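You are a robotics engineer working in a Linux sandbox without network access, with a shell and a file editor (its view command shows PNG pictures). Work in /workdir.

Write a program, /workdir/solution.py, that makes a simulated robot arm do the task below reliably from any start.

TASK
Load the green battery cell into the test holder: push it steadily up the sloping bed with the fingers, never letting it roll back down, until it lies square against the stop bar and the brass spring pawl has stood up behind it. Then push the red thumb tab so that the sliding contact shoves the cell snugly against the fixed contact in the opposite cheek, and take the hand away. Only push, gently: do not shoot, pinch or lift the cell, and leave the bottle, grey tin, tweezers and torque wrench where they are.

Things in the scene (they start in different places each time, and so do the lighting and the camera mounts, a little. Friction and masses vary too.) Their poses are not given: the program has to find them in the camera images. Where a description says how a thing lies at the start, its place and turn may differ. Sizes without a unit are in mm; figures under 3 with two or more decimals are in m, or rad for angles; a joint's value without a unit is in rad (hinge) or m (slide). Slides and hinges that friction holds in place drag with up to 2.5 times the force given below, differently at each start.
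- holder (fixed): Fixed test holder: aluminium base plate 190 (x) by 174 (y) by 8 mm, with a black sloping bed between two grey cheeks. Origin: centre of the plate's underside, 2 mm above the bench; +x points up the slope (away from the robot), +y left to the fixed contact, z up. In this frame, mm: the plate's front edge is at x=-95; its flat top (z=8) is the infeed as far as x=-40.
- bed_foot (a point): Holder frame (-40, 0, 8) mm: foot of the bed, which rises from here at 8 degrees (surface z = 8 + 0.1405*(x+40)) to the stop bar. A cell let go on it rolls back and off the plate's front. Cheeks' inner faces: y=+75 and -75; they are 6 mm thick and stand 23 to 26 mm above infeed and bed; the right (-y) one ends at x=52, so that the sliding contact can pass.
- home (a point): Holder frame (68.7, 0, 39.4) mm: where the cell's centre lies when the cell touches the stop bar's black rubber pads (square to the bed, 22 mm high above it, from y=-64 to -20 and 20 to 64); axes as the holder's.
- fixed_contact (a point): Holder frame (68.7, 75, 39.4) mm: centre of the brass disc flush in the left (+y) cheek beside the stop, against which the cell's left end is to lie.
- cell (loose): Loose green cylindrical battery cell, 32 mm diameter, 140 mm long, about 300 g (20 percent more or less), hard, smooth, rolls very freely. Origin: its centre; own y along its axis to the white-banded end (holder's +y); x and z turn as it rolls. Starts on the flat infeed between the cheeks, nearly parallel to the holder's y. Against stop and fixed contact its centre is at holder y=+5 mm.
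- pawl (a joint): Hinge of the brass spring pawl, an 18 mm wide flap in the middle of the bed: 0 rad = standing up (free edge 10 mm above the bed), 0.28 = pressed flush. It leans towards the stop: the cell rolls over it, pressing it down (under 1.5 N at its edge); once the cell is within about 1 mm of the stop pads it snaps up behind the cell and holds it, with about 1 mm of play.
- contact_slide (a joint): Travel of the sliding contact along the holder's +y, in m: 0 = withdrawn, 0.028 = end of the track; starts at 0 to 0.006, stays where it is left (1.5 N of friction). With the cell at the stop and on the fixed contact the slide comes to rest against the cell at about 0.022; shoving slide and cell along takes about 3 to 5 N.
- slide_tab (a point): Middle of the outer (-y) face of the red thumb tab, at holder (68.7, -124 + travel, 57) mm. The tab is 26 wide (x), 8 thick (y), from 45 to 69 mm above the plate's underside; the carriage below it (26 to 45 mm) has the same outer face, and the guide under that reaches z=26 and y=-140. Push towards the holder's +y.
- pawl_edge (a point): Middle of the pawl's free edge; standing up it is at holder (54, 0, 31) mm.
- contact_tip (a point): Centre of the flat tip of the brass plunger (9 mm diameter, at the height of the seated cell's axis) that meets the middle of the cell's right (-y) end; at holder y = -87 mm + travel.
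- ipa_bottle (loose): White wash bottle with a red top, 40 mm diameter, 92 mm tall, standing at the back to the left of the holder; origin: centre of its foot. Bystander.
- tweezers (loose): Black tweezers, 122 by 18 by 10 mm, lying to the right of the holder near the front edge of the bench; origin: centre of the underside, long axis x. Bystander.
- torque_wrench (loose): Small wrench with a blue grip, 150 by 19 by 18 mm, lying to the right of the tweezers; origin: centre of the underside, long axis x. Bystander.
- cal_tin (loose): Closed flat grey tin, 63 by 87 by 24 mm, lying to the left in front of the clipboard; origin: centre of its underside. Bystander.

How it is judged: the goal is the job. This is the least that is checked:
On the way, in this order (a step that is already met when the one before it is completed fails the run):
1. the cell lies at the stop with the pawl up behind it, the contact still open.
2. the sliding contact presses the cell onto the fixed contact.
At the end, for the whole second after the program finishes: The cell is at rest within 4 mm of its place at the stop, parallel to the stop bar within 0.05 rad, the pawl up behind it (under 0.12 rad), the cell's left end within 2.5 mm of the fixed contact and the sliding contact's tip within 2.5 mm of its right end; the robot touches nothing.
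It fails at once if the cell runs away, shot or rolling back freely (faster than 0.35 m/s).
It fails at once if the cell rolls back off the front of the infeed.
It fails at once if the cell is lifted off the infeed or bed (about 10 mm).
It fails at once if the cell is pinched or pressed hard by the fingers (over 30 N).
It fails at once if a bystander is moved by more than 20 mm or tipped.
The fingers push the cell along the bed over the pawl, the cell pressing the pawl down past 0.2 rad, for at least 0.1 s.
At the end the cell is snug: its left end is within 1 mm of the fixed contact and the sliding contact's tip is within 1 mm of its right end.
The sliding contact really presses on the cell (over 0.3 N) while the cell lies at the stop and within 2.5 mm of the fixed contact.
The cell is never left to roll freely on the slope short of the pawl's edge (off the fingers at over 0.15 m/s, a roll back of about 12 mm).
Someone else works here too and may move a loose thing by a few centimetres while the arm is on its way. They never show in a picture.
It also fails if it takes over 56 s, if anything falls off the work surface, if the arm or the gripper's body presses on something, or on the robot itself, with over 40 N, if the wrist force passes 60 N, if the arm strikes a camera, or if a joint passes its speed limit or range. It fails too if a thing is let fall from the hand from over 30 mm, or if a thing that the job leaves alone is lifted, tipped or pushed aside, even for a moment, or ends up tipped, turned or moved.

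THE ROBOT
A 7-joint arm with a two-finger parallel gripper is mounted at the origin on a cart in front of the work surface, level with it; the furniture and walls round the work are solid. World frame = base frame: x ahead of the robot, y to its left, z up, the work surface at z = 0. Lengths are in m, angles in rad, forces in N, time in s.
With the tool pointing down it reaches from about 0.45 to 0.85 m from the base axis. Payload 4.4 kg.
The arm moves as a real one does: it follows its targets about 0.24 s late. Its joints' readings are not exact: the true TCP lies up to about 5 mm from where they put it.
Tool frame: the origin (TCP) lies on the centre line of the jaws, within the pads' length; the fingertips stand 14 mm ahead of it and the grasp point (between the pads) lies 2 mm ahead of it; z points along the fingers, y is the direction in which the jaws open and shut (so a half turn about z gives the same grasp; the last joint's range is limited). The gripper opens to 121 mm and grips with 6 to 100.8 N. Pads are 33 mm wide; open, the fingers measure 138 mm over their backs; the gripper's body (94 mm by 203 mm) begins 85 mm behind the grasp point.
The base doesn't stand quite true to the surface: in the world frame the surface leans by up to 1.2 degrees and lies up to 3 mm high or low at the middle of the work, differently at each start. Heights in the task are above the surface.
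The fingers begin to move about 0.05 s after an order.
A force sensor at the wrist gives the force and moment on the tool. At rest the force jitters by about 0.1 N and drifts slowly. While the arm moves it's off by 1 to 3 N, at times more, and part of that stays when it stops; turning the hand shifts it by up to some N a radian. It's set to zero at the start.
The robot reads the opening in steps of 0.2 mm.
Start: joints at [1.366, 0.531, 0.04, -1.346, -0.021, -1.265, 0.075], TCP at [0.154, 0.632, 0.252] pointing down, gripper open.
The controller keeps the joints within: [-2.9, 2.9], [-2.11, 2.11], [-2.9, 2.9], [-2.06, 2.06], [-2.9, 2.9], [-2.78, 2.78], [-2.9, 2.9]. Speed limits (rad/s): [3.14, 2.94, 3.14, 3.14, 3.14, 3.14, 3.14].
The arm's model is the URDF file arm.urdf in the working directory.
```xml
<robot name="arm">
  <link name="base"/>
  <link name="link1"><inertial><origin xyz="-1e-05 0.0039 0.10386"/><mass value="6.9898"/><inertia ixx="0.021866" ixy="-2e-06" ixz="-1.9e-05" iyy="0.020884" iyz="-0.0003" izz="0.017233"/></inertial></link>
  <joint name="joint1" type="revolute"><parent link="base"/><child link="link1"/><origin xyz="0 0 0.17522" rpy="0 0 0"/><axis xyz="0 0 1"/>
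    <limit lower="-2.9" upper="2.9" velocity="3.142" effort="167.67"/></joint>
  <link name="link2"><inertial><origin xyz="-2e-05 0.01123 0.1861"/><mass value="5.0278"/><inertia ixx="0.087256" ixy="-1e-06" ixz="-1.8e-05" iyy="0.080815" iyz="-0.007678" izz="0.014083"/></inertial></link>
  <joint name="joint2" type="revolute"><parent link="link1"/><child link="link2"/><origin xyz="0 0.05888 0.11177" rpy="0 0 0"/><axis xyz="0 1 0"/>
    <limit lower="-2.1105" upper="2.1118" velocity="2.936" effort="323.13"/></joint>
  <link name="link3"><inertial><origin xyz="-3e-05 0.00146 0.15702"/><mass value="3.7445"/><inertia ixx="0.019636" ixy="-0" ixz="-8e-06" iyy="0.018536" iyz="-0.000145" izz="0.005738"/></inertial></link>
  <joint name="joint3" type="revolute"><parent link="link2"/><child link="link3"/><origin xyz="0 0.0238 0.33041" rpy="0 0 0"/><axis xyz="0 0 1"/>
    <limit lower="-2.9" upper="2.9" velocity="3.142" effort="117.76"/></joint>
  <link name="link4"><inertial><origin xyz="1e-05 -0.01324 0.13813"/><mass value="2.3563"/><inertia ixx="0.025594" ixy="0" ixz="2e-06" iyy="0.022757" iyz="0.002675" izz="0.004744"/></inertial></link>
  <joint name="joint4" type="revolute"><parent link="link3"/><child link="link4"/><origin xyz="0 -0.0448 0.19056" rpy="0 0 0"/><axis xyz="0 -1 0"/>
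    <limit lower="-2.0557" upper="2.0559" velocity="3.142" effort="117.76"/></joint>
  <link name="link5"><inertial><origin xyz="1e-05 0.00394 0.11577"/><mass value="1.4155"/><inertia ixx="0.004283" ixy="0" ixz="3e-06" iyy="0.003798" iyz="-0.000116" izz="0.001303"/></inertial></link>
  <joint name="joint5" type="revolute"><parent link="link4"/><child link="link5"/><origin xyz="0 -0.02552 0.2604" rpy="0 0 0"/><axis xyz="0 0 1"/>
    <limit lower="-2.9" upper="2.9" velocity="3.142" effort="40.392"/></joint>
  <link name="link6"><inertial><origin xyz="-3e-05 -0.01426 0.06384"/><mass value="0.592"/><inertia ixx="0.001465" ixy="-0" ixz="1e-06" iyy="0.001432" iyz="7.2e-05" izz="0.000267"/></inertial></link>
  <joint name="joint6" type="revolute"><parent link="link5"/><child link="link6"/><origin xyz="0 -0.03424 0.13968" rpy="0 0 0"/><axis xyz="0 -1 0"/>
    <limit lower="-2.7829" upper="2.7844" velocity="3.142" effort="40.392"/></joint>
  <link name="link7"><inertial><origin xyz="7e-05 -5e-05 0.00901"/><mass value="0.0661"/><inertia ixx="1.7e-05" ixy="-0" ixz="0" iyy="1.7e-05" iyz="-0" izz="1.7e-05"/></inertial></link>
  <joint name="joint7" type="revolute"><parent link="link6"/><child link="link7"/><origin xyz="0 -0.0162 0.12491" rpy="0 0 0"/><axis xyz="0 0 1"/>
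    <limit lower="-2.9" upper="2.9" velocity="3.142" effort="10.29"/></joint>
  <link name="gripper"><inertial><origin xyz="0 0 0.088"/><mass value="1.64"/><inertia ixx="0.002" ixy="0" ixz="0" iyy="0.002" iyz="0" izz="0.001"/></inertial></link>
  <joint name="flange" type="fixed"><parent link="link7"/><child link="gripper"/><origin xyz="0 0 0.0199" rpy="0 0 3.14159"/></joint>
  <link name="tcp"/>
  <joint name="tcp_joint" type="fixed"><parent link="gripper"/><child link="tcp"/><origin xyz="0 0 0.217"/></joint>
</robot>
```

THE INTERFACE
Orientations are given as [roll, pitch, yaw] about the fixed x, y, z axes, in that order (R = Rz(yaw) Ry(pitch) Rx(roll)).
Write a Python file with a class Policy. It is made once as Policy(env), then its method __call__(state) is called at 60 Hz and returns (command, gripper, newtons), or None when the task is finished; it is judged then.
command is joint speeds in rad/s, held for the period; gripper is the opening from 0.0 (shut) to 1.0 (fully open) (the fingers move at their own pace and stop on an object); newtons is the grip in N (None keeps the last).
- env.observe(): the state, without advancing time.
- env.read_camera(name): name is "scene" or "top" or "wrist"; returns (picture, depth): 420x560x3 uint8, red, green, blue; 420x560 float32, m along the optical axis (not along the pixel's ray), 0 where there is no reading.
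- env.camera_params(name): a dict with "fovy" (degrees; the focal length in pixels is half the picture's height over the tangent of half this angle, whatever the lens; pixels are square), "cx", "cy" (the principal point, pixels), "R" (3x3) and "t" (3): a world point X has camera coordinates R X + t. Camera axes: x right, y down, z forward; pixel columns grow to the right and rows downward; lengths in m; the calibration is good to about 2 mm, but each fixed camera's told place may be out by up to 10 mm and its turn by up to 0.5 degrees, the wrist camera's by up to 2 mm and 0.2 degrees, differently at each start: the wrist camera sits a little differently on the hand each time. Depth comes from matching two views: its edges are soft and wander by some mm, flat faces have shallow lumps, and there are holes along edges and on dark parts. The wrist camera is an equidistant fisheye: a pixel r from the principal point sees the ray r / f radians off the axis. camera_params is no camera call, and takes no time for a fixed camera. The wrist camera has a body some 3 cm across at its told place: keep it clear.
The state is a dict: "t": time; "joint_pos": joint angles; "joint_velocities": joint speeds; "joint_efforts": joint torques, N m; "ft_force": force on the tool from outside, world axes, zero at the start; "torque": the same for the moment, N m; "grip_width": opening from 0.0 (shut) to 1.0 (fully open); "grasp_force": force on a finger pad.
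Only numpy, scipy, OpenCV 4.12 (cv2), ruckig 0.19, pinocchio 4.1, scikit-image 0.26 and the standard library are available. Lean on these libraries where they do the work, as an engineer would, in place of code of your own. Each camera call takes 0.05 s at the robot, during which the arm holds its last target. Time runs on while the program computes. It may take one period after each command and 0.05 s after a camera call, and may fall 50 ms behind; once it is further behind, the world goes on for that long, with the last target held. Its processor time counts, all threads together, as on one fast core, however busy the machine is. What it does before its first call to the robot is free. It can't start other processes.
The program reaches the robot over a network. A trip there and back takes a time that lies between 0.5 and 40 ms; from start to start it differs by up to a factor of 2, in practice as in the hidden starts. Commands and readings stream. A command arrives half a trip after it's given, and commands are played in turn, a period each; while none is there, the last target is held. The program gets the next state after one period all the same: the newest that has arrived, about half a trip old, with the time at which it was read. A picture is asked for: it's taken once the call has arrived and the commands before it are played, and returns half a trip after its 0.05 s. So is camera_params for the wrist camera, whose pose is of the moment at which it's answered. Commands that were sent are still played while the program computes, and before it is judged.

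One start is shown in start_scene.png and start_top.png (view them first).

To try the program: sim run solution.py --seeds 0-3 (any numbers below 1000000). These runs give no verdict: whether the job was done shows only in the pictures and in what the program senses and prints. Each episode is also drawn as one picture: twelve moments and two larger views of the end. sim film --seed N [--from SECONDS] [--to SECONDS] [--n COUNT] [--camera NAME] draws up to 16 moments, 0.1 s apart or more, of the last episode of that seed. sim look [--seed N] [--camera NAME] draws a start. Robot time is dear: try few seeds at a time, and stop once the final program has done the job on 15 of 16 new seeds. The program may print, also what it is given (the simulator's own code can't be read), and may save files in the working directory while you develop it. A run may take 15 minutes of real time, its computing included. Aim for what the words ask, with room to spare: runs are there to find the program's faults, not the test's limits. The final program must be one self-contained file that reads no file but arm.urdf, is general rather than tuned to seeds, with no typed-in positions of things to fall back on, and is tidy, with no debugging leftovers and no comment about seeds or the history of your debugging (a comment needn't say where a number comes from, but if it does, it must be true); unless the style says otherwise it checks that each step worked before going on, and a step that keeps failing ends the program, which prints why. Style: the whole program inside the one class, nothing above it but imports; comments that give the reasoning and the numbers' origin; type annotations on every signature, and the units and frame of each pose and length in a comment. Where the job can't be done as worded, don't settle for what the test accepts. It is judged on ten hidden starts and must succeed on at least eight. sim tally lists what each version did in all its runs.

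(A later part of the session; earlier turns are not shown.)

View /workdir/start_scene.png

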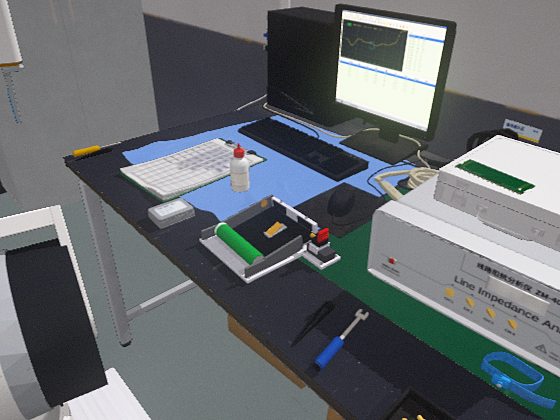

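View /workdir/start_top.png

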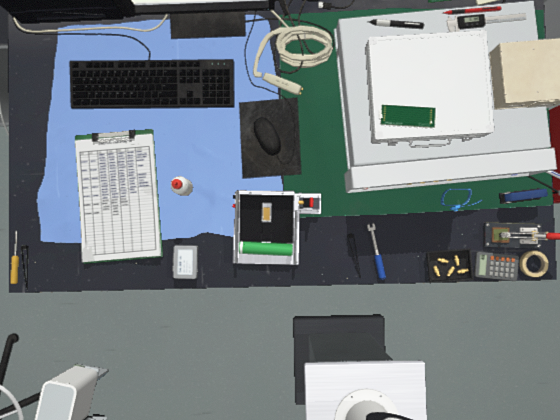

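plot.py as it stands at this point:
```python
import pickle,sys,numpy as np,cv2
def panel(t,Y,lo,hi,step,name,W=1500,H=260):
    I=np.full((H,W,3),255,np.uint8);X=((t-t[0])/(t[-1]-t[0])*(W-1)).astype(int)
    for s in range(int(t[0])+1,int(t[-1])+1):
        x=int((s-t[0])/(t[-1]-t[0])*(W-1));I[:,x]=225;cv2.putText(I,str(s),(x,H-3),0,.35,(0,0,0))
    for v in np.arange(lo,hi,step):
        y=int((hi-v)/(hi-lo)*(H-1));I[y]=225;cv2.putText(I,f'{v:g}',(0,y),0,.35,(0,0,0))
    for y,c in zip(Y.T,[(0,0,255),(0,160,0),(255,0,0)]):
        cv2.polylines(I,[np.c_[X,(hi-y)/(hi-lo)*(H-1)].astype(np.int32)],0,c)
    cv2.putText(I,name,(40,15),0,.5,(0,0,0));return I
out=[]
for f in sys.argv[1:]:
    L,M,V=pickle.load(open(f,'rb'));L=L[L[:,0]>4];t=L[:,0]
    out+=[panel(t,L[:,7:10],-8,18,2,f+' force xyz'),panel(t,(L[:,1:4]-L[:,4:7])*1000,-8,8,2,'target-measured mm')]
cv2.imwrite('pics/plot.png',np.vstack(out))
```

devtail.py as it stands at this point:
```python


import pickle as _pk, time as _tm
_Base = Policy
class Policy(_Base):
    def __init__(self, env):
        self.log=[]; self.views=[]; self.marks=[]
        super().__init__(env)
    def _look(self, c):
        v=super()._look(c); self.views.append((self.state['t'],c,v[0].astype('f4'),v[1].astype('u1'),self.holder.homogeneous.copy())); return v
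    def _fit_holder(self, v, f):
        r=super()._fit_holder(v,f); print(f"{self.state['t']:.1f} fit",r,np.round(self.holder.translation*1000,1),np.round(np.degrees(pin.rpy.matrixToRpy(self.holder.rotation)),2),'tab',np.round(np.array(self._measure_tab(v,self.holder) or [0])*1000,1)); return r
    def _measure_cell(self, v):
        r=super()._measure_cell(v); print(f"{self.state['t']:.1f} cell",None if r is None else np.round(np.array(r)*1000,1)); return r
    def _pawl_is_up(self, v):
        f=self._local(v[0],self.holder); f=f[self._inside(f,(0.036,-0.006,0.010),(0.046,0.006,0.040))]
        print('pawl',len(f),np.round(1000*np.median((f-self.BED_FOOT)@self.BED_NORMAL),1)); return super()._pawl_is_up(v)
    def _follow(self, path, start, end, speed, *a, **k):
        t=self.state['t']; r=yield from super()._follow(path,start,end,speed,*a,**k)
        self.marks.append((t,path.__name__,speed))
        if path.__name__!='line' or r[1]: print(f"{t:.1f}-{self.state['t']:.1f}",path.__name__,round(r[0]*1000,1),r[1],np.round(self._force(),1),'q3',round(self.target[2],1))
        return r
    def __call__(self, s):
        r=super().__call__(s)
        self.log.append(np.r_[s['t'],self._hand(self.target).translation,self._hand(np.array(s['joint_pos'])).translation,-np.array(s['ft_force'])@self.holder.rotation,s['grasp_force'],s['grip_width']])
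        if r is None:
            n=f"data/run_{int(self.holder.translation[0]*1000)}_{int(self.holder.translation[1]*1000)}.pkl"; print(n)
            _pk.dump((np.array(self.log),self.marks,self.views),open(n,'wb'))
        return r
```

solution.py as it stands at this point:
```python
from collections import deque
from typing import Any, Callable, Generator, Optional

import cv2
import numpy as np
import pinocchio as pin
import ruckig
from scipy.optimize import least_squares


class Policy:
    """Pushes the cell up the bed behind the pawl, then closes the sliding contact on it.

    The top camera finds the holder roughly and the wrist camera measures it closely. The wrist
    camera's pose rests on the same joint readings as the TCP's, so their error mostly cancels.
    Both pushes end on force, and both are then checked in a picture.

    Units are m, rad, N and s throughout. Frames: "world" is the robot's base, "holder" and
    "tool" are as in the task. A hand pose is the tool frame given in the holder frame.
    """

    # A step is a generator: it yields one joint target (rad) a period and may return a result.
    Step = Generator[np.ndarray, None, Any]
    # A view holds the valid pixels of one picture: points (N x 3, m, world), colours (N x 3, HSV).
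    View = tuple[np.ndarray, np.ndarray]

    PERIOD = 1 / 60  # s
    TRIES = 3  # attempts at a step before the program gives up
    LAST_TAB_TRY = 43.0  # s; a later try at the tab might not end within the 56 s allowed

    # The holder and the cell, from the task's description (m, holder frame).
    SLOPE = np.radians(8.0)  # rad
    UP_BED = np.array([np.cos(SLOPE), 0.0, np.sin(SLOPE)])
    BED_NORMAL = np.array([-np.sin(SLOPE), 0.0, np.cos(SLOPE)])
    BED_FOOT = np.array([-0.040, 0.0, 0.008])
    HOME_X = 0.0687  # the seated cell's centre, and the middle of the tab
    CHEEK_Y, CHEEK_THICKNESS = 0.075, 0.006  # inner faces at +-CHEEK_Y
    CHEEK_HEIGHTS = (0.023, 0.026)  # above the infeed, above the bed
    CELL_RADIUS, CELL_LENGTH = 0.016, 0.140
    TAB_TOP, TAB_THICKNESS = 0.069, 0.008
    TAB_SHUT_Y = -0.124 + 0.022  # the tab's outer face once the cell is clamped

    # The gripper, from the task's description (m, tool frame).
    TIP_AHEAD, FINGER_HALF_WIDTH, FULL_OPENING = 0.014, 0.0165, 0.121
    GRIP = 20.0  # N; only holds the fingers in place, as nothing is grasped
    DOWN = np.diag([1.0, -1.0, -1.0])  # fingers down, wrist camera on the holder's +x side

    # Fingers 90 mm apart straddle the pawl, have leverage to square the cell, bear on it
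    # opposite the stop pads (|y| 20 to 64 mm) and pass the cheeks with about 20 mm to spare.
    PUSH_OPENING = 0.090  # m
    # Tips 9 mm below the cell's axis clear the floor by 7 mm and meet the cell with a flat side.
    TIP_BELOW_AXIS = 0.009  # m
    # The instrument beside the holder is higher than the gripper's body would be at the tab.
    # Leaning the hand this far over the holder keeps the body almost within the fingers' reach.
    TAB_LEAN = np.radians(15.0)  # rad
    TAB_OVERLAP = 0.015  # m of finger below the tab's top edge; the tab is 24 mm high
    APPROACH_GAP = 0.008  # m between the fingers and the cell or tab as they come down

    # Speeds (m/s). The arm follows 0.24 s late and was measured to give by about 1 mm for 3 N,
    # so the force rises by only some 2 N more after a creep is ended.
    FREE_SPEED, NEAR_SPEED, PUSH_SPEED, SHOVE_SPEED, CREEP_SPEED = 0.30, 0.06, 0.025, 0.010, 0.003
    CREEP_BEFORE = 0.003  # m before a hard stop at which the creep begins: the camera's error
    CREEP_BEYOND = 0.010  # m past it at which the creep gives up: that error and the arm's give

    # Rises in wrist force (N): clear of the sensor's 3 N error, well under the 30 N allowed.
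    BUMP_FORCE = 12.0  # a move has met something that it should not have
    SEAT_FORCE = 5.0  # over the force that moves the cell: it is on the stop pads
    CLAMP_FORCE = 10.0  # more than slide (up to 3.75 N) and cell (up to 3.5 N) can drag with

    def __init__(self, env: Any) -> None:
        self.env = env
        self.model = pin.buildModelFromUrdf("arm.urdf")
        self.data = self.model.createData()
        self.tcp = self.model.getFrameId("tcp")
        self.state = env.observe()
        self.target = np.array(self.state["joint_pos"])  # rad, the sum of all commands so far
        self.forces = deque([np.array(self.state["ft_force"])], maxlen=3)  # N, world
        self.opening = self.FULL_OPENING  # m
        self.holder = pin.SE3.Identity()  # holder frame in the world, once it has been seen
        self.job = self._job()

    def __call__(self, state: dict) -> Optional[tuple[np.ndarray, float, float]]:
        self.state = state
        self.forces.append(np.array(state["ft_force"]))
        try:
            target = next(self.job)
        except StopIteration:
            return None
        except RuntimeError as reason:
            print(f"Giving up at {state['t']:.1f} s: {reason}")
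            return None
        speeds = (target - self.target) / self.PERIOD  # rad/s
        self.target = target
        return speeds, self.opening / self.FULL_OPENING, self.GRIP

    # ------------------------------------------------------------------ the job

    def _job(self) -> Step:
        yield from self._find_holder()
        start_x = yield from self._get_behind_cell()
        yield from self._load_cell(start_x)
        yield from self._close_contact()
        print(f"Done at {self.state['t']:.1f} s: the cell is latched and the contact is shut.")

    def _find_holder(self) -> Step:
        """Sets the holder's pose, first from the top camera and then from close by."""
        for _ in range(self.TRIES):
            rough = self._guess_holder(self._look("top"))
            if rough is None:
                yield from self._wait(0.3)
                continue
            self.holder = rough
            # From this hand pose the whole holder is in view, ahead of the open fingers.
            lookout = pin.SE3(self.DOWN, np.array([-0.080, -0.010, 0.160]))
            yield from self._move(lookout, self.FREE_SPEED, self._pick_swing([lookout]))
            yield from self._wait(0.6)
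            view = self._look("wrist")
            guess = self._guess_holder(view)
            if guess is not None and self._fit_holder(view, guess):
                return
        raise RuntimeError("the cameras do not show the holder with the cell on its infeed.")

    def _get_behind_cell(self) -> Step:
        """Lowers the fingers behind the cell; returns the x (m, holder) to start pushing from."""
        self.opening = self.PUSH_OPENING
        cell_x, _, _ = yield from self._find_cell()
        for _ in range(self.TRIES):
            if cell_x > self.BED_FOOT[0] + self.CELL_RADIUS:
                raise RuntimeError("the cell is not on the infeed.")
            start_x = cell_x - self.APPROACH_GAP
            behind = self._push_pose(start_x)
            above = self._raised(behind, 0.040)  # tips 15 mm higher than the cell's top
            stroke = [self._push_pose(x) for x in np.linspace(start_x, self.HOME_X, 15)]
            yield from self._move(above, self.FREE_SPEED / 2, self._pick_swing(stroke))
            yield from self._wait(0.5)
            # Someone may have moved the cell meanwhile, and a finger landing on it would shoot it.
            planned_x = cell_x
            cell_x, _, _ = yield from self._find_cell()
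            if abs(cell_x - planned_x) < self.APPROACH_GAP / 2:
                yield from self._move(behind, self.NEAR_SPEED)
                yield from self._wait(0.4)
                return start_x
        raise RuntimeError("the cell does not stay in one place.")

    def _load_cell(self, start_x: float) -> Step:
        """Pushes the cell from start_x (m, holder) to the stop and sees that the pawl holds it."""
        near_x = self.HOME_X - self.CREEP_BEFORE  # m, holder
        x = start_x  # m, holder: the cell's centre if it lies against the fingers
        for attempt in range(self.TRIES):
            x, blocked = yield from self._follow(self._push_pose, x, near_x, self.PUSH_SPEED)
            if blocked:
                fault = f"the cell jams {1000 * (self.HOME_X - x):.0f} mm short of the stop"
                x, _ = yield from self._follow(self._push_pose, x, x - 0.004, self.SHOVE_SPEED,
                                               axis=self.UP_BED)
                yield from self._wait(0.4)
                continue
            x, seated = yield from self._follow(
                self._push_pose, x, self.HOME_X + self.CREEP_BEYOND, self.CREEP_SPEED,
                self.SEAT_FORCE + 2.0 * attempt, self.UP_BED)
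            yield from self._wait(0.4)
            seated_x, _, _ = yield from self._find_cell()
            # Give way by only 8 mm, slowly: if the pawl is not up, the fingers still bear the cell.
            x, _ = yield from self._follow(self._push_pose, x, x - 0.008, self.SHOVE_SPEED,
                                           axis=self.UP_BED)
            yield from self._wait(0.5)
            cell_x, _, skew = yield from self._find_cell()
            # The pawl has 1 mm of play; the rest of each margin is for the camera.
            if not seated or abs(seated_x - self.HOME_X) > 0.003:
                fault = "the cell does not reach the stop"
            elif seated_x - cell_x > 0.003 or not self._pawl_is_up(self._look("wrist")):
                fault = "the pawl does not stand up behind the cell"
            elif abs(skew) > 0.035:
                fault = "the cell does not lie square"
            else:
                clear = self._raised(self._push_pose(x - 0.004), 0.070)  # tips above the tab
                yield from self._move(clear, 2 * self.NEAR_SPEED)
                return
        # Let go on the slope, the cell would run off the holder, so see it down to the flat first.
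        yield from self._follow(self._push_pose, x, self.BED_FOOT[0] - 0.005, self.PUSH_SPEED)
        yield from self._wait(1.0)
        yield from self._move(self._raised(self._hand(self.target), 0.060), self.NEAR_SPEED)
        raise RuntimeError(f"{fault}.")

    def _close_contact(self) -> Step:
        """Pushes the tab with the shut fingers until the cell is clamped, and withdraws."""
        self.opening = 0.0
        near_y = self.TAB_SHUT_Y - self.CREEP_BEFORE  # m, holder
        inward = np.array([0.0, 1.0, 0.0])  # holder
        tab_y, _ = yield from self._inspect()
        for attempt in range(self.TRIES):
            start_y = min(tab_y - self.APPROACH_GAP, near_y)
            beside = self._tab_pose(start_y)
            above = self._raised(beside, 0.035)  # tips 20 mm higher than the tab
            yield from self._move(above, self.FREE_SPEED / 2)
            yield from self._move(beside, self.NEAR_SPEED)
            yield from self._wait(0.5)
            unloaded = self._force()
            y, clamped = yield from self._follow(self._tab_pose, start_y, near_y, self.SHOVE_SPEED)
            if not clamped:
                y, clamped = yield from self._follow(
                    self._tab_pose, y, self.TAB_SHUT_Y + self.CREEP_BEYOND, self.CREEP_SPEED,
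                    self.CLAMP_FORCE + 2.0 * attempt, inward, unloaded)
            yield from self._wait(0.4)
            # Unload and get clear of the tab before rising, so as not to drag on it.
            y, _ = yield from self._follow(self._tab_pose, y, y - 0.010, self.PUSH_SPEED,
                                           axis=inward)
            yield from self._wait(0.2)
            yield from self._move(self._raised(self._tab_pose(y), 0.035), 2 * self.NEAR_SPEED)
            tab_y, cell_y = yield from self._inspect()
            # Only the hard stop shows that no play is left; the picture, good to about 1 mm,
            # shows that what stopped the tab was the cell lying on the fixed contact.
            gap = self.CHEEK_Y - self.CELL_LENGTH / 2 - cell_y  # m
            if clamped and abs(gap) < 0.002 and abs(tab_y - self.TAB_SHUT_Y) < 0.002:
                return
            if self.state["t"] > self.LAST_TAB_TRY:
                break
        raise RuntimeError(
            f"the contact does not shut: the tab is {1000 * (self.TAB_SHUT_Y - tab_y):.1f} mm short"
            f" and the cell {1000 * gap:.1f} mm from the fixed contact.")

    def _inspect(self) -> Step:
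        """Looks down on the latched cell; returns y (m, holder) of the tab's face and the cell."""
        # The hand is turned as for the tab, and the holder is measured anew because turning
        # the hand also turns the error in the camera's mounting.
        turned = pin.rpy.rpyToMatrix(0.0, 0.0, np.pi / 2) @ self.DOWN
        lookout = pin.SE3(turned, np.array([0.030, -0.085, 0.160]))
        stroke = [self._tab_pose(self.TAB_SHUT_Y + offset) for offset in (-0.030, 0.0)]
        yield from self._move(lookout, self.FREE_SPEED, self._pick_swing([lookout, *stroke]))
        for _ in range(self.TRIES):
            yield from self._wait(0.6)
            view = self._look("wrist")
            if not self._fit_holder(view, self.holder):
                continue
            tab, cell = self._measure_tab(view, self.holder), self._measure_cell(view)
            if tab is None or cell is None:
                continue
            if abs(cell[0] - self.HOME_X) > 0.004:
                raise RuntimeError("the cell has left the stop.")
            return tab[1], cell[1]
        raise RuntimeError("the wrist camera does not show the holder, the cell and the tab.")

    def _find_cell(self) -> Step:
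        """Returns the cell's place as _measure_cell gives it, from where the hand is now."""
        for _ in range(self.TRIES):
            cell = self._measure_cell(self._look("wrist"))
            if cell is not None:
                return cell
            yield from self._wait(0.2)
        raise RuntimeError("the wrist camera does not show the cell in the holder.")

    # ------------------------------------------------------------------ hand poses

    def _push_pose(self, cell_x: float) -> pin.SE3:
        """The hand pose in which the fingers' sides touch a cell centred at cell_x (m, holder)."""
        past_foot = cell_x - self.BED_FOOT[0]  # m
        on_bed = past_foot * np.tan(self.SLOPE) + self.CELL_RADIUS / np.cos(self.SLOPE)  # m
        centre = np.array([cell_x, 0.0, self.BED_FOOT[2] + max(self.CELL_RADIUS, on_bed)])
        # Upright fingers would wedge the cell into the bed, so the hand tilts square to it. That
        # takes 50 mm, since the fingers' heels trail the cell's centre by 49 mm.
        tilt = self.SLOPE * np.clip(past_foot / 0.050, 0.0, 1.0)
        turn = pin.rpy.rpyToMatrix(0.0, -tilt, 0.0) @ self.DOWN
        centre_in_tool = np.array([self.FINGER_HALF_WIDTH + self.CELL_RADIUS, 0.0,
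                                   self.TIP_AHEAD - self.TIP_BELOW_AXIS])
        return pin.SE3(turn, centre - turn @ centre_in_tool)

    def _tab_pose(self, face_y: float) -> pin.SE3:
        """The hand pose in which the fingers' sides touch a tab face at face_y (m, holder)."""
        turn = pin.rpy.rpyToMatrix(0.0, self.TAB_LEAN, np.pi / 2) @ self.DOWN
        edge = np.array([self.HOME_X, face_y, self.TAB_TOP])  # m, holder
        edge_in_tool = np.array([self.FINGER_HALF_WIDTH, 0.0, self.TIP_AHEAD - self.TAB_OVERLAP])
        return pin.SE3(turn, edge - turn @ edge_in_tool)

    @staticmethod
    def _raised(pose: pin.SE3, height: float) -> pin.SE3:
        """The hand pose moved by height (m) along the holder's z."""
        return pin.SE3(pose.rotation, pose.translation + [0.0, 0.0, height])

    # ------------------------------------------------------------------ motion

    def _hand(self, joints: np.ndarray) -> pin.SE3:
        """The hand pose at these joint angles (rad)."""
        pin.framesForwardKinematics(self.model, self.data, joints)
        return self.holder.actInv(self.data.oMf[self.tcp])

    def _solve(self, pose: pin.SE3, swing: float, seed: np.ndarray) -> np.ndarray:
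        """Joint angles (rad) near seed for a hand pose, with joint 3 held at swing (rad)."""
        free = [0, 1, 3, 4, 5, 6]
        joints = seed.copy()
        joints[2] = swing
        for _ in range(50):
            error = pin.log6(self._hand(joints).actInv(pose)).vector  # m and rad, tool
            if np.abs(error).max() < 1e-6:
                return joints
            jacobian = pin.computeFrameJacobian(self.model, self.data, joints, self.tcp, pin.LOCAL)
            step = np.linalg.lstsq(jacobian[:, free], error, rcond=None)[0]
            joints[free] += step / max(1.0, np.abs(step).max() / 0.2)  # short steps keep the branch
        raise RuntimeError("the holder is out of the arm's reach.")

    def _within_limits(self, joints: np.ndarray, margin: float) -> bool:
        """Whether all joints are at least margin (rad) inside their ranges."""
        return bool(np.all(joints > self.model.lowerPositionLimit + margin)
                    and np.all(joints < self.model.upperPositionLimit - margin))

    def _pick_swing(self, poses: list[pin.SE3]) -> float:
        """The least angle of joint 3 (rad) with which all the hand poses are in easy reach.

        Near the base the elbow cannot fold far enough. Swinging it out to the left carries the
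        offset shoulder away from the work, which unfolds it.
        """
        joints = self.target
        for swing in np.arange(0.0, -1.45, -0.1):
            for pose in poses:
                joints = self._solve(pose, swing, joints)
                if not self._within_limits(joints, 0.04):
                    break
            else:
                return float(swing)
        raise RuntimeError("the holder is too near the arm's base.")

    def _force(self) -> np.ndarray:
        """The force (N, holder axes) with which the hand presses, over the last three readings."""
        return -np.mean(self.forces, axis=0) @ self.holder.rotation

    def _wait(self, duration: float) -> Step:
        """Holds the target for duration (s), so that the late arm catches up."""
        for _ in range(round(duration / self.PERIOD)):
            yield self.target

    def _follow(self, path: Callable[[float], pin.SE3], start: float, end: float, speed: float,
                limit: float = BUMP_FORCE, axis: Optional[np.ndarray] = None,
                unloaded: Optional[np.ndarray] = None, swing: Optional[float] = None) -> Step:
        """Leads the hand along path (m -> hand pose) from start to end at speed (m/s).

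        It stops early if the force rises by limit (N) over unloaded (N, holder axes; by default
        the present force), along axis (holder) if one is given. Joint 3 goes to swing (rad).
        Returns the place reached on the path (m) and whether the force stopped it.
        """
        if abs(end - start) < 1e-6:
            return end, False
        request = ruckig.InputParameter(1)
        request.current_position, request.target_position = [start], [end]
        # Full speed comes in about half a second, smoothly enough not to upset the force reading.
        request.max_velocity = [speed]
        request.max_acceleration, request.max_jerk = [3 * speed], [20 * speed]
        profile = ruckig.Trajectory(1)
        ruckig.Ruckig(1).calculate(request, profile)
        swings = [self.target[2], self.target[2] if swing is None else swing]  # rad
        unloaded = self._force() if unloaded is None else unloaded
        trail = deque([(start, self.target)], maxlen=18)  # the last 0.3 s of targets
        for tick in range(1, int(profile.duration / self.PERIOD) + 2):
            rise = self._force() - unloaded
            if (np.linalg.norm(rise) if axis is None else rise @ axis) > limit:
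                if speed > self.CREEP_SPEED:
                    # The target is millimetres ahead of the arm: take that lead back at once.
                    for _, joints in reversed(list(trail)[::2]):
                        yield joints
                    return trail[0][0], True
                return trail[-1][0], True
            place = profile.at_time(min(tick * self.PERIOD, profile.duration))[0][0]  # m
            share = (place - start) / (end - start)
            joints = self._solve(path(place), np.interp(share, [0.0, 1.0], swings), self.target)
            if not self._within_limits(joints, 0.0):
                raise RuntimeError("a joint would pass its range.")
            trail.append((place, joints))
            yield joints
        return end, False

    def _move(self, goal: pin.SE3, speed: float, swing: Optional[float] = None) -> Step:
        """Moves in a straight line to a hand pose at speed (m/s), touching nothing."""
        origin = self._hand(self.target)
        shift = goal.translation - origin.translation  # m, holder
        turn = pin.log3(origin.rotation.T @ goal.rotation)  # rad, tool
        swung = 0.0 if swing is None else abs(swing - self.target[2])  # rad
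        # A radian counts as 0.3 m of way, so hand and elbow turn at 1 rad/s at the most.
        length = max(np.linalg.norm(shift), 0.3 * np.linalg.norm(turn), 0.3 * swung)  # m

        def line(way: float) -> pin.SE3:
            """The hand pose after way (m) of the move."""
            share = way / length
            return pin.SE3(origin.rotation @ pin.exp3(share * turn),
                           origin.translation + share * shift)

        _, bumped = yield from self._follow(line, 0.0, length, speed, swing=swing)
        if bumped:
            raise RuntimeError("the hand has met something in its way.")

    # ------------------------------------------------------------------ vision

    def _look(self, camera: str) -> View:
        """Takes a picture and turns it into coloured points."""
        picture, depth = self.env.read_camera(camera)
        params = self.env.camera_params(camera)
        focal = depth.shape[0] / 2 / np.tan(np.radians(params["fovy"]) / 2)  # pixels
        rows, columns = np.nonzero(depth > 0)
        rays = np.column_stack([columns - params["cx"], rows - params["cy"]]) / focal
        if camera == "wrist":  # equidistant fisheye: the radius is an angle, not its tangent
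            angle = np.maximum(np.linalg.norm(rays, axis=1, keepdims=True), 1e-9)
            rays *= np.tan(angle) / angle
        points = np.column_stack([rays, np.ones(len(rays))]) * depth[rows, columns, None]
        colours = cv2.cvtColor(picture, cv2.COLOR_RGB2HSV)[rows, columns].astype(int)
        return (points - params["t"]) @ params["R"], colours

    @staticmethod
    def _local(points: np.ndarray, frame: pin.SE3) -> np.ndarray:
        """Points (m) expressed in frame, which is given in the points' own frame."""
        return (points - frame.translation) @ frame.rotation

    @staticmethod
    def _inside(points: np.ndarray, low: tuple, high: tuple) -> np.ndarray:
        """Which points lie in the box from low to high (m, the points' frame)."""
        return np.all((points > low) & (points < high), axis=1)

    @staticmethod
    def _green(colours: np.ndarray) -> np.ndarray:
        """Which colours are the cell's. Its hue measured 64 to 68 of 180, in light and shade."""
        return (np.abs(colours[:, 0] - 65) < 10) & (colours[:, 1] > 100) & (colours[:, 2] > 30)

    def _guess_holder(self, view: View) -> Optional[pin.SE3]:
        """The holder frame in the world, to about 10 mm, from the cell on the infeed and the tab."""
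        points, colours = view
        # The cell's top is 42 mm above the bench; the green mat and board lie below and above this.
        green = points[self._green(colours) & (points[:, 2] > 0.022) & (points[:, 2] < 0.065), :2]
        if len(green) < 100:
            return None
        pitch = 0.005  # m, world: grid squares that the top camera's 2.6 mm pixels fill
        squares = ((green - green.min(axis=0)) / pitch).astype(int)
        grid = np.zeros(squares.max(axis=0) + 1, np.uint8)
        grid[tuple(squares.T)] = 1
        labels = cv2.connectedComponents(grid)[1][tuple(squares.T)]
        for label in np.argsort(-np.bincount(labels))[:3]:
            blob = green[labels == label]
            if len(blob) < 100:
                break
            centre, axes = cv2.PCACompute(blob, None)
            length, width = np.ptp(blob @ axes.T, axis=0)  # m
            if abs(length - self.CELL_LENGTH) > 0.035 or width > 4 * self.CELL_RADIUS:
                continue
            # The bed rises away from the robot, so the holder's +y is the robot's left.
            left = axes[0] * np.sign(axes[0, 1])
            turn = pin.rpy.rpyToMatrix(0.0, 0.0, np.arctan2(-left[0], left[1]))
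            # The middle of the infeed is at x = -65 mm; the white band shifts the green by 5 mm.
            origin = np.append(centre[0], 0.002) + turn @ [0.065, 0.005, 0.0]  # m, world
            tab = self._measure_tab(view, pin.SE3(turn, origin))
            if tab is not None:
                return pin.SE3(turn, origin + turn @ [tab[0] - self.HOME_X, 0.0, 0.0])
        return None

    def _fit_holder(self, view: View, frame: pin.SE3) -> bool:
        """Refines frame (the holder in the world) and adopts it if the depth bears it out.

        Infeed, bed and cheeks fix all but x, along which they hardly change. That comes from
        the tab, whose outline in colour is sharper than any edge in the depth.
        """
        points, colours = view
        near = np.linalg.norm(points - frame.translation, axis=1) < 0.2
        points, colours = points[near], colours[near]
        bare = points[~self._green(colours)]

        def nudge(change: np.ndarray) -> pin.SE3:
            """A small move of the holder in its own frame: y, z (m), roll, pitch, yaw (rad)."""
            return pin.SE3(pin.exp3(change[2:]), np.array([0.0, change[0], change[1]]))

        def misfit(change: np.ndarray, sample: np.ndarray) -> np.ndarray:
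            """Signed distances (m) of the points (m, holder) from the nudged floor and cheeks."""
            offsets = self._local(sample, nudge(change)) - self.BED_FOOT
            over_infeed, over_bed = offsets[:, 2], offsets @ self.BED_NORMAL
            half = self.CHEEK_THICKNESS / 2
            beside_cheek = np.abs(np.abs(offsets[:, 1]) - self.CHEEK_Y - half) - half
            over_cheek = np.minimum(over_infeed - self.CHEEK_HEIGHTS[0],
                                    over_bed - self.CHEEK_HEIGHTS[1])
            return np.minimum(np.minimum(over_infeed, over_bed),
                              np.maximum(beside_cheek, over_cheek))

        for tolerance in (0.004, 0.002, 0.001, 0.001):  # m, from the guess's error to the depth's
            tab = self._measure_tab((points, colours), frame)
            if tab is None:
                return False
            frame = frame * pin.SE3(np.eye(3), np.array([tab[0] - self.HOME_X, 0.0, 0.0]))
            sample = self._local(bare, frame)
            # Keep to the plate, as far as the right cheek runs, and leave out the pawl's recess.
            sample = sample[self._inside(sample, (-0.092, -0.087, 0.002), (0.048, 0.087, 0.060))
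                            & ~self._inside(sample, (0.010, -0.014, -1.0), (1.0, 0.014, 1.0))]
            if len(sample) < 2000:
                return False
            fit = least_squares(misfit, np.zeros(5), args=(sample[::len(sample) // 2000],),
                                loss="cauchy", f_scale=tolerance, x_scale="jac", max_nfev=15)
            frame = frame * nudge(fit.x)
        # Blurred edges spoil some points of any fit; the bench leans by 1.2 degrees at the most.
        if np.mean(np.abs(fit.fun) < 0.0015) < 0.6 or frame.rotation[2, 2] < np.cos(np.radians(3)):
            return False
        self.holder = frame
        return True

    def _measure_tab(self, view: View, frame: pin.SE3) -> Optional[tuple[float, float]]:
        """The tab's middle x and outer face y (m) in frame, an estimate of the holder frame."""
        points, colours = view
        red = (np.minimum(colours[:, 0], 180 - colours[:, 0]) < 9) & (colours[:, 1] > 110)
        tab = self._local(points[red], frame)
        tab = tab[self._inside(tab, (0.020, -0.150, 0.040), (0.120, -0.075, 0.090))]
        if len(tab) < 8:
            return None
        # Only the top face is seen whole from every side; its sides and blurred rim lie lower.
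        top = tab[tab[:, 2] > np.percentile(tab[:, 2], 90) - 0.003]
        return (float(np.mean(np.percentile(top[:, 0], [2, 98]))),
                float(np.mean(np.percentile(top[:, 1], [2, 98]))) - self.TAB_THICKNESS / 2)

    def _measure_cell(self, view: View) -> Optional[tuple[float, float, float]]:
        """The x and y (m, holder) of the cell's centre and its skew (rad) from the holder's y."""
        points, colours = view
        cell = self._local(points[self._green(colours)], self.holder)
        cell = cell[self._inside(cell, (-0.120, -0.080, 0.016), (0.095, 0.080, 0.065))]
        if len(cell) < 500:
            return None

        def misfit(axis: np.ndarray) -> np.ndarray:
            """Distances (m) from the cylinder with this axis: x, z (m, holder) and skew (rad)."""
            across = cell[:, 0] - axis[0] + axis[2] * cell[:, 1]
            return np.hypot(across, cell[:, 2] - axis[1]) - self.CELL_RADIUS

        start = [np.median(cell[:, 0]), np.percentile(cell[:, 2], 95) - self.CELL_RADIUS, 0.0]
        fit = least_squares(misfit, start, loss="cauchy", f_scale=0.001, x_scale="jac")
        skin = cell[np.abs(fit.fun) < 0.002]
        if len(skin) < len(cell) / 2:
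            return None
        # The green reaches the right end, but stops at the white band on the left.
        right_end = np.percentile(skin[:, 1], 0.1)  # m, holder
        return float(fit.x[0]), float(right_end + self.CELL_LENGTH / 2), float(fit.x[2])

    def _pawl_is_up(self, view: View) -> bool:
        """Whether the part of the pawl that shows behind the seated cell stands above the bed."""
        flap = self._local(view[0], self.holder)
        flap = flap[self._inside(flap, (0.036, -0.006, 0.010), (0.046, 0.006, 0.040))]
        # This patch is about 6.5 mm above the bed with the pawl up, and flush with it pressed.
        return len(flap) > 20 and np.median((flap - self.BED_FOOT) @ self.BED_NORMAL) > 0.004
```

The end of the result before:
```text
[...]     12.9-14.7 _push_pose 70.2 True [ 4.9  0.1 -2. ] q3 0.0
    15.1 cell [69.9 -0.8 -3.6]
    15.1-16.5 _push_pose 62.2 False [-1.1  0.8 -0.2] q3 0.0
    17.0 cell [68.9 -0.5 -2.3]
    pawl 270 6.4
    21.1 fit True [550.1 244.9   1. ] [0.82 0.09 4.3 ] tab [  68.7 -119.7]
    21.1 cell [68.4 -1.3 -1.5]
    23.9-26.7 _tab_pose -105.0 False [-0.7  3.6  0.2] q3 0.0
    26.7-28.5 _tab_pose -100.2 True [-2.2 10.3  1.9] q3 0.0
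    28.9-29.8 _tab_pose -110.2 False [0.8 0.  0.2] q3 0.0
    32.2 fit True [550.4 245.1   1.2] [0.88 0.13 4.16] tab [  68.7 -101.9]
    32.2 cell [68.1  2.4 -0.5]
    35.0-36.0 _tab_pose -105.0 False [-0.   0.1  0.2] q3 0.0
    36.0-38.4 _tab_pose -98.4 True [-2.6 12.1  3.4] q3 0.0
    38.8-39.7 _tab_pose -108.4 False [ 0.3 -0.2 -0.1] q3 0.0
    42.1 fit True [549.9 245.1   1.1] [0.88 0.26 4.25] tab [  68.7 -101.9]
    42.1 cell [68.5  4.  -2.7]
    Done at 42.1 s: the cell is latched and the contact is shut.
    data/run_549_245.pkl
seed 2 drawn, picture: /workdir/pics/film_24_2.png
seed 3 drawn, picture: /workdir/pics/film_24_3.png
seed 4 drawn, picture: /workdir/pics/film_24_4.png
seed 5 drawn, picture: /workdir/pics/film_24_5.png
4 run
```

```bash
cd /workdir; cat > v6.py <<'E'
import pickle,glob,numpy as np,pinocchio as pin
from solution import Policy
P=Policy.__new__(Policy)
for f in sorted(glob.glob('data/run_*')):
    L,M,V=pickle.load(open(f,'rb'))
    for t,c,p,h,H in V:
        if t<20.3: continue
        v=(p.astype(float),h.astype(int));P.holder=pin.SE3(H);P._fit_holder(v,P.holder)
        cell=P._local(v[0][P._green(v[1])],P.holder)*1000;cell=cell[P._inside(cell,(-120,-80,16),(95,80,65))]
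        top=cell[cell[:,2]>39.4+12]
        cam=np.array([30,-6,357.]);q=cam+(cell-cam)*((55-cam[2])/(cell[:,2]-cam[2]))[:,None];q=q[abs(q[:,0]-68.3)<6]
        print(f,round(t),'tab',round(P._measure_tab(v,P.holder)[1]*1000,1),'old',round(P._measure_cell(v)[1]*1000,1),'top',np.round(np.percentile(top[:,1],[0,.1,.3,99.7])+[70,70,70,-60],1),'ray',np.round(np.percentile(q[:,1],[0,.3,99.7])+[70,70,-60],1))
E
python3 v6.py; python3 plot.py data/run_540_283.pkl data/run_513_248.pkl
```

View /workdir/pics/plot.png

```text
data/run_495_252.pkl 24 tab -118.6 old -5.6 top [0.2 0.6 0.8 7.2] ray [-0.9  0.   7.7]
data/run_495_252.pkl 39 tab -101.5 old 5.7 top [ 5.3  5.6  6.4 14.1] ray [ 5.9  6.  13.8]
data/run_498_285.pkl 20 tab -120.0 old 0.0 top [-0.6  0.2  0.5  7.2] ray [-0.   0.   7.9]
data/run_498_285.pkl 32 tab -101.2 old 3.9 top [ 5.6  6.6  6.9 14.3] ray [ 5.4  6.3 14.2]
data/run_513_248.pkl 21 tab -118.5 old -0.3 top [-0.4 -0.3  0.   7. ] ray [-0.7 -0.7  8. ]
data/run_513_248.pkl 33 tab -101.7 old 3.0 top [ 5.2  5.4  6.2 13.9] ray [ 4.9  5.8 14.1]
data/run_513_248.pkl 43 tab -101.5 old 2.9 top [ 4.9  5.2  6.3 14.5] ray [ 5.6  5.7 14.2]
data/run_540_283.pkl 21 tab -121.3 old 0.9 top [0.8 1.3 2.1 8.3] ray [0.5 0.5 9.3]
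data/run_540_283.pkl 33 tab -101.3 old 2.1 top [ 4.9  6.   6.4 14.4] ray [ 5.5  5.6 14.2]
data/run_540_283.pkl 44 tab -100.9 old 2.5 top [ 5.3  6.5  6.9 14.7] ray [ 5.8  5.9 14.5]
data/run_549_245.pkl 21 tab -119.7 old -1.3 top [-1.4 -1.1 -0.8  5.7] ray [-1.7 -1.6  7.1]
data/run_549_245.pkl 32 tab -101.9 old 2.4 top [ 4.8  5.1  5.9 14.3] ray [ 5.4  5.5 14. ]
data/run_549_245.pkl 42 tab -101.9 old 4.0 top [ 4.6  4.8  5.9 14.3] ray [ 5.2  5.3 14. ]
```

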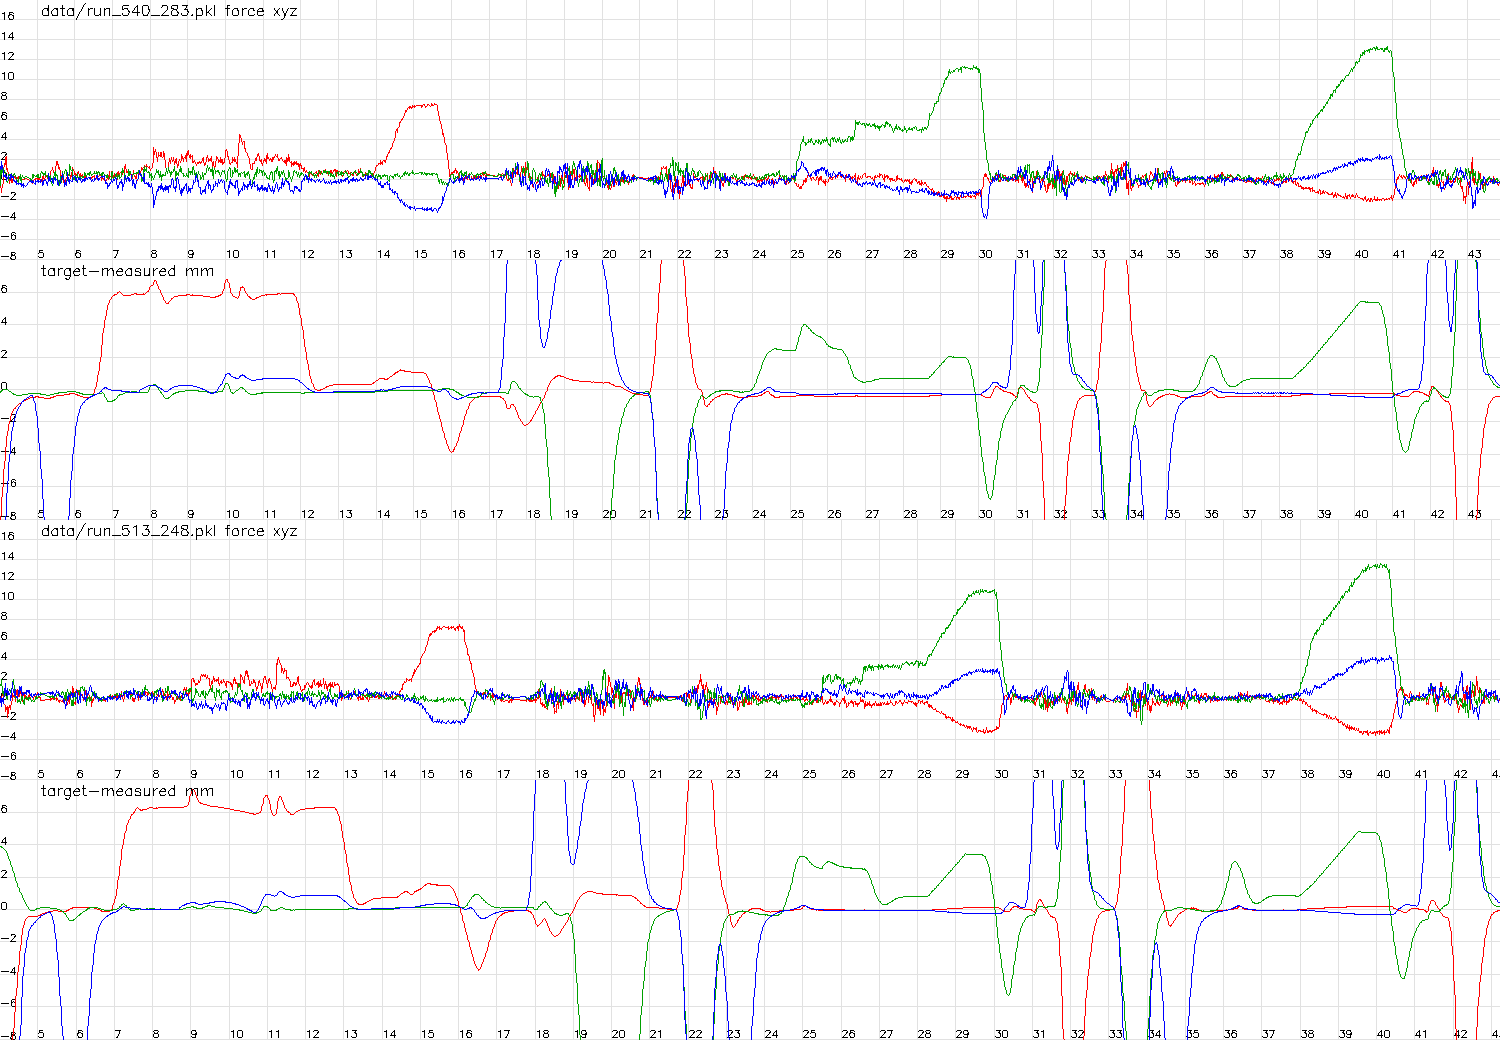

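```bash
cd /workdir; python3 - <<'E'
s=open('solution.py').read()
def rep(a,b):
    global s
    assert s.count(a)==1,a
    s=s.replace(a,b)
rep('''        skin = cell[np.abs(fit.fun) < 0.002]
        if len(skin) < len(cell) / 2:
            return None
        # The green reaches the right end, but stops at the white band on the left.
        right_end = np.percentile(skin[:, 1], 0.1)  # m, holder
''','''        # The green reaches the right end, but stops at the white band on the left. Depth at
        # the rim smears down and outwards, so only the cell's ridge tells where the end is.
        ridge = cell[(np.abs(fit.fun) < 0.002) & (cell[:, 2] > fit.x[1] + 0.75 * self.CELL_RADIUS)]
        if len(ridge) < len(cell) / 4:
            return None
        right_end = ridge[:, 1].min()  # m, holder
''')
rep('''was measured to give by about 1 mm for 3 N,
    # so the force rises by only some 2 N more after a creep is ended.''','''was measured to give 1 mm for 3 to 5 N,
    # so the force rises by only some 2 N more after a creep is ended.''')
rep('''            yield from self._move(lookout, self.FREE_SPEED, self._pick_swing([lookout]))
''','''            # With the elbow already as for the push, the joints' errors are much the same in both.
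            swing = self._pick_swing([lookout, *self._stroke(self.INFEED_MIDDLE_X)])
            yield from self._move(lookout, self.FREE_SPEED, swing)
''')
rep('''            stroke = [self._push_pose(x) for x in np.linspace(start_x, self.HOME_X, 15)]
            yield from self._move(above, self.FREE_SPEED / 2, self._pick_swing(stroke))
''','''            swing = self._pick_swing(self._stroke(start_x))
            yield from self._move(above, self.FREE_SPEED / 2, swing)
''')
rep('''    def _tab_pose(self''','''    def _stroke(self, start_x: float) -> list[pin.SE3]:
        """Hand poses along the push, from a cell centred at start_x (m, holder) to the stop."""
        return [self._push_pose(x) for x in np.linspace(start_x, self.HOME_X, 15)]

    def _tab_pose(self''')
rep('''    HOME_X = 0.0687''','''    INFEED_MIDDLE_X = (-0.095 - 0.040) / 2
    HOME_X = 0.0687''')
rep('''            # The middle of the infeed is at x = -65 mm; the white band shifts the green by 5 mm.
            origin = np.append(centre[0], 0.002) + turn @ [0.065, 0.005, 0.0]  # m, world
''','''            # The plate is 2 mm above the bench; the white band shifts the green 5 mm to the right.
            origin = np.append(centre[0], 0.002) + turn @ [-self.INFEED_MIDDLE_X, 0.005, 0.0]
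''')
rep("abs(seated_x - self.HOME_X) > 0.003","abs(seated_x - self.HOME_X) > 0.004")
open('solution.py','w').write(s)
d=open('devtail.py').read()
d=d.replace("self.marks=[]","self.marks=[]; self.tops=[]").replace("        v=super()._look(c);","        self.tops.append((self.state['t'],self.env.read_camera('top')[0]))\n        v=super()._look(c);").replace("open(n,'wb'))","open(n,'wb')); _pk.dump(self.tops,open(n.replace('run_','tops_'),'wb'))")
open('devtail.py','w').write(d)
E
mkdir -p old; mv data/run_* old/; cat solution.py devtail.py > dev.py; sim run dev.py --seeds 6-11
```

```text
seed 6: ran (34.25 s, 0.65 s of it while the program computed)
  peaks (forces smoothed over 0.04 s; joint_speed as a share of its limit): {'wrist_N': 11.73, 'joint_speed': 0.35}
  printed:
    2.9 fit True [489.3 259.1   8.3] [0.26 0.98 6.52] tab [  69.  -118.1]
    2.9 cell [-51.1   2.2 -13.8]
    4.8 cell [-50.9   1.5 -15.5]
    6.5-12.0 _push_pose 65.7 False [ 0.3  1.1 -0.4] q3 -0.2
    12.0-14.2 _push_pose 71.6 True [ 5.7  0.4 -2.2] q3 -0.2
    14.6 cell [70.1  1.3  1. ]
    14.6-16.1 _push_pose 63.6 False [-0.2  1.1 -0.2] q3 -0.2
    16.6 cell [69.   0.9  1.6]
    pawl 278 5.6
    20.7 fit True [490.1 260.6   8.5] [0.09 1.14 6.55] tab [  68.7 -118.3]
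    20.7 cell [68.3  1.6 -2.6]
    23.5-26.1 _tab_pose -105.0 False [0.2 3.8 0.1] q3 -0.0
    26.1-28.9 _tab_pose -97.3 True [-1.6 10.4  1.6] q3 -0.0
    29.3-30.2 _tab_pose -107.3 False [ 1.  -0.3  0.1] q3 -0.0
    32.6 fit True [490.  260.5   8.6] [0.09 1.13 6.74] tab [  68.6 -101.6]
    32.6 cell [68.4  6.4 -3.6]
    Done at 32.6 s: the cell is latched and the contact is shut.
    data/run_490_260.pkl
seed 7: ran (34.78 s, 0.68 s of it while the program computed)
  peaks (forces smoothed over 0.04 s; joint_speed as a share of its limit): {'wrist_N': 11.57, 'joint_speed': 0.38}
  printed:
    2.7 fit True [517.5 308.    5.3] [ 0.72 -0.33  2.93] tab [  68.4 -123.3]
    2.7 cell [-68.    3.1  30. ]
    4.8 cell [-67.9   3.1  28.3]
    6.5-12.7 _push_pose 65.7 False [ 0.1  0.1 -0.3] q3 0.0
    12.7-14.8 _push_pose 71.1 True [ 5.4  0.1 -1.5] q3 0.0
    15.2 cell [69.7  4.3 -1.6]
    15.2-16.6 _push_pose 63.1 False [0.4 0.5 0.1] q3 0.0
    17.1 cell [68.6  4.1 -2.1]
    pawl 275 6.3
    21.2 fit True [516.8 308.4   5.2] [ 0.59 -0.41  2.92] tab [  68.8 -123.3]
    21.2 cell [68.8  4.6 -3.9]
    24.1-27.2 _tab_pose -105.0 False [-0.4  2.9 -0.7] q3 0.0
    27.2-29.6 _tab_pose -98.6 True [-2.8 10.  -0.8] q3 0.0
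    30.0-30.9 _tab_pose -108.6 False [ 0.1  0.4 -0.1] q3 0.0
    33.2 fit True [517.7 308.4   5.4] [ 0.57 -0.49  2.88] tab [  68.6 -101.3]
    33.2 cell [68.   5.4 -3.4]
    Done at 33.2 s: the cell is latched and the contact is shut.
    data/run_517_308.pkl
seed 8: ran (34.85 s, 0.72 s of it while the program computed)
  peaks (forces smoothed over 0.04 s; joint_speed as a share of its limit): {'wrist_N': 11.06, 'joint_speed': 0.37}
  printed:
    2.8 fit True [504.8 315.5   2.1] [-0.17  0.61 17.18] tab [  68.6 -123.1]
    2.8 cell [-53.9  -0.3 -14.1]
    4.9 cell [-53.7   0.3 -12.6]
    6.7-12.3 _push_pose 65.7 False [-0.1 -1.2 -0. ] q3 0.0
    12.3-14.8 _push_pose 72.7 True [ 5.3 -1.7 -1.8] q3 0.0
    15.2 cell [70.3  0.5 -1.5]
    15.2-16.6 _push_pose 64.7 False [-0.1 -1.8  0.3] q3 0.0
    17.1 cell [69.3  0.5 -1.2]
    pawl 272 6.1
    21.2 fit True [505.7 316.3   2.3] [-0.14  0.55 16.99] tab [  68.7 -123.6]
    21.2 cell [68.3  1.  -2.4]
    24.1-27.3 _tab_pose -105.0 False [-0.7  3.7 -0.6] q3 0.0
    27.3-29.7 _tab_pose -98.6 True [-1.4 10.3 -0.1] q3 0.0
    30.1-31.0 _tab_pose -108.6 False [-0.8 -0.1 -0.2] q3 0.0
    33.3 fit True [506.  316.6   2.5] [-0.12  0.47 17.01] tab [  68.7 -101.4]
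    33.3 cell [68.   5.8 -0.7]
    Done at 33.3 s: the cell is latched and the contact is shut.
    data/run_506_316.pkl
seed 9: ran (33.25 s, 0.71 s of it while the program computed)
  peaks (forces smoothed over 0.04 s; joint_speed as a share of its limit): {'wrist_N': 11.07, 'joint_speed': 0.37}
  printed:
    2.9 fit True [527.  299.6   1.6] [-0.32  0.91 16.88] tab [  68.5 -118.2]
    2.9 cell [-58.1   3.3  41.6]
    5.0 cell [-58.3   3.2  42.4]
    6.7-12.5 _push_pose 65.7 False [1.2 0.4 0. ] q3 0.0
    12.5-14.3 _push_pose 70.2 True [ 6.6  0.6 -1.7] q3 0.0
    14.7 cell [69.2  4.3  0.1]
    14.7-16.1 _push_pose 62.2 False [1.  0.3 0.4] q3 0.0
    16.6 cell [68.1  3.9  0.6]
    pawl 277 6.3
    20.7 fit True [525.9 302.3   1.6] [-0.21  1.09 16.99] tab [  69.  -117.9]
    20.7 cell [68.9  3.5 -3.6]
    23.6-26.2 _tab_pose -105.0 False [-0.4  3.2  1.4] q3 0.0
    26.2-28.0 _tab_pose -100.3 True [-1.5  9.7  1.4] q3 0.0
    28.4-29.3 _tab_pose -110.3 False [ 0.4 -0.   0.1] q3 0.0
    31.6 fit True [526.8 302.7   1.9] [-0.11  1.05 16.97] tab [  68.7 -102. ]
    31.6 cell [67.9  5.1 -4.1]
    Done at 31.6 s: the cell is latched and the contact is shut.
    data/run_526_302.pkl
seed 10: ran (34.64 s, 0.42 s of it while the program computed)
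  peaks (forces smoothed over 0.04 s; joint_speed as a share of its limit): {'wrist_N': 11.28, 'joint_speed': 0.38}
  printed:
    2.6 fit True [501.  305.8   4.5] [0.4  0.93 0.66] tab [  69.1 -119.9]
    2.6 cell [-61.9  -0.9  37.5]
    4.6 cell [-62.2  -2.   36.5]
    6.3-12.2 _push_pose 65.7 False [-0.4  0.4 -0.2] q3 0.0
    12.2-14.8 _push_pose 72.8 True [ 4.9 -1.  -1.4] q3 0.0
    15.2 cell [70.5 -0.9  2.7]
    15.2-16.7 _push_pose 64.8 False [-0.3 -0.5 -0.2] q3 0.0
    17.2 cell [69.5 -0.4  1.5]
    pawl 267 5.5
    21.3 fit True [500.3 304.5   4.5] [0.23 1.13 0.97] tab [  68.8 -120.7]
    21.3 cell [68.9 -1.3 -3.3]
    24.1-27.0 _tab_pose -105.0 False [-0.1  3.3  0.2] q3 0.0
    27.0-29.5 _tab_pose -98.2 True [-2.3 10.5 -0.2] q3 0.0
    29.9-30.8 _tab_pose -108.2 False [ 0.4  0.5 -0.2] q3 0.0
    33.1 fit True [500.4 304.5   4.6] [0.22 1.15 1.  ] tab [  68.6 -102.3]
    33.1 cell [68.9  5.1 -3.9]
    Done at 33.1 s: the cell is latched and the contact is shut.
    data/run_500_304.pkl
seed 11: ran (35.2 s, 0.24 s of it while the program computed)
  peaks (forces smoothed over 0.04 s; joint_speed as a share of its limit): {'wrist_N': 11.03, 'joint_speed': 0.32}
  printed:
    2.8 fit True [485.2 252.7  -2.1] [-0.57 -0.22 -2.64] tab [  68.6 -121. ]
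    2.8 cell [-71.6   3.1 -31.2]
    4.8 cell [-71.8   3.7 -33.9]
    6.4-12.7 _push_pose 65.7 False [0.6 0.1 0.3] q3 -0.4
    12.7-15.2 _push_pose 72.4 True [ 6.  -0.6 -2.1] q3 -0.4
    15.6 cell [69.7  2.8  2.8]
    15.6-17.0 _push_pose 64.4 False [ 0.4 -0.2 -0. ] q3 -0.4
    17.5 cell [68.6  2.9  2.4]
    pawl 268 6.3
    21.5 fit True [487.7 253.4  -2.1] [-0.51 -0.32 -2.41] tab [  68.8 -121.3]
    21.5 cell [68.8  1.7 -0.2]
    24.3-27.2 _tab_pose -105.0 False [-0.7  3.6 -1. ] q3 -0.0
    27.2-30.1 _tab_pose -97.3 True [-1.1  9.9 -0.6] q3 -0.0
    30.4-31.4 _tab_pose -107.3 False [-0.1  0.3 -0.6] q3 -0.0
    33.7 fit True [488.1 253.4  -2. ] [-0.51 -0.38 -2.28] tab [  68.7 -101.8]
    33.7 cell [68.5  5.2 -4.4]
    Done at 33.7 s: the cell is latched and the contact is shut.
    data/run_488_253.pkl
seed 6 drawn, picture: /workdir/pics/film_30_6.png
seed 7 drawn, picture: /workdir/pics/film_30_7.png
seed 8 drawn, picture: /workdir/pics/film_30_8.png
seed 9 drawn, picture: /workdir/pics/film_30_9.png
seed 10 drawn, picture: /workdir/pics/film_30_10.png
seed 11 drawn, picture: /workdir/pics/film_30_11.png
6 run
```

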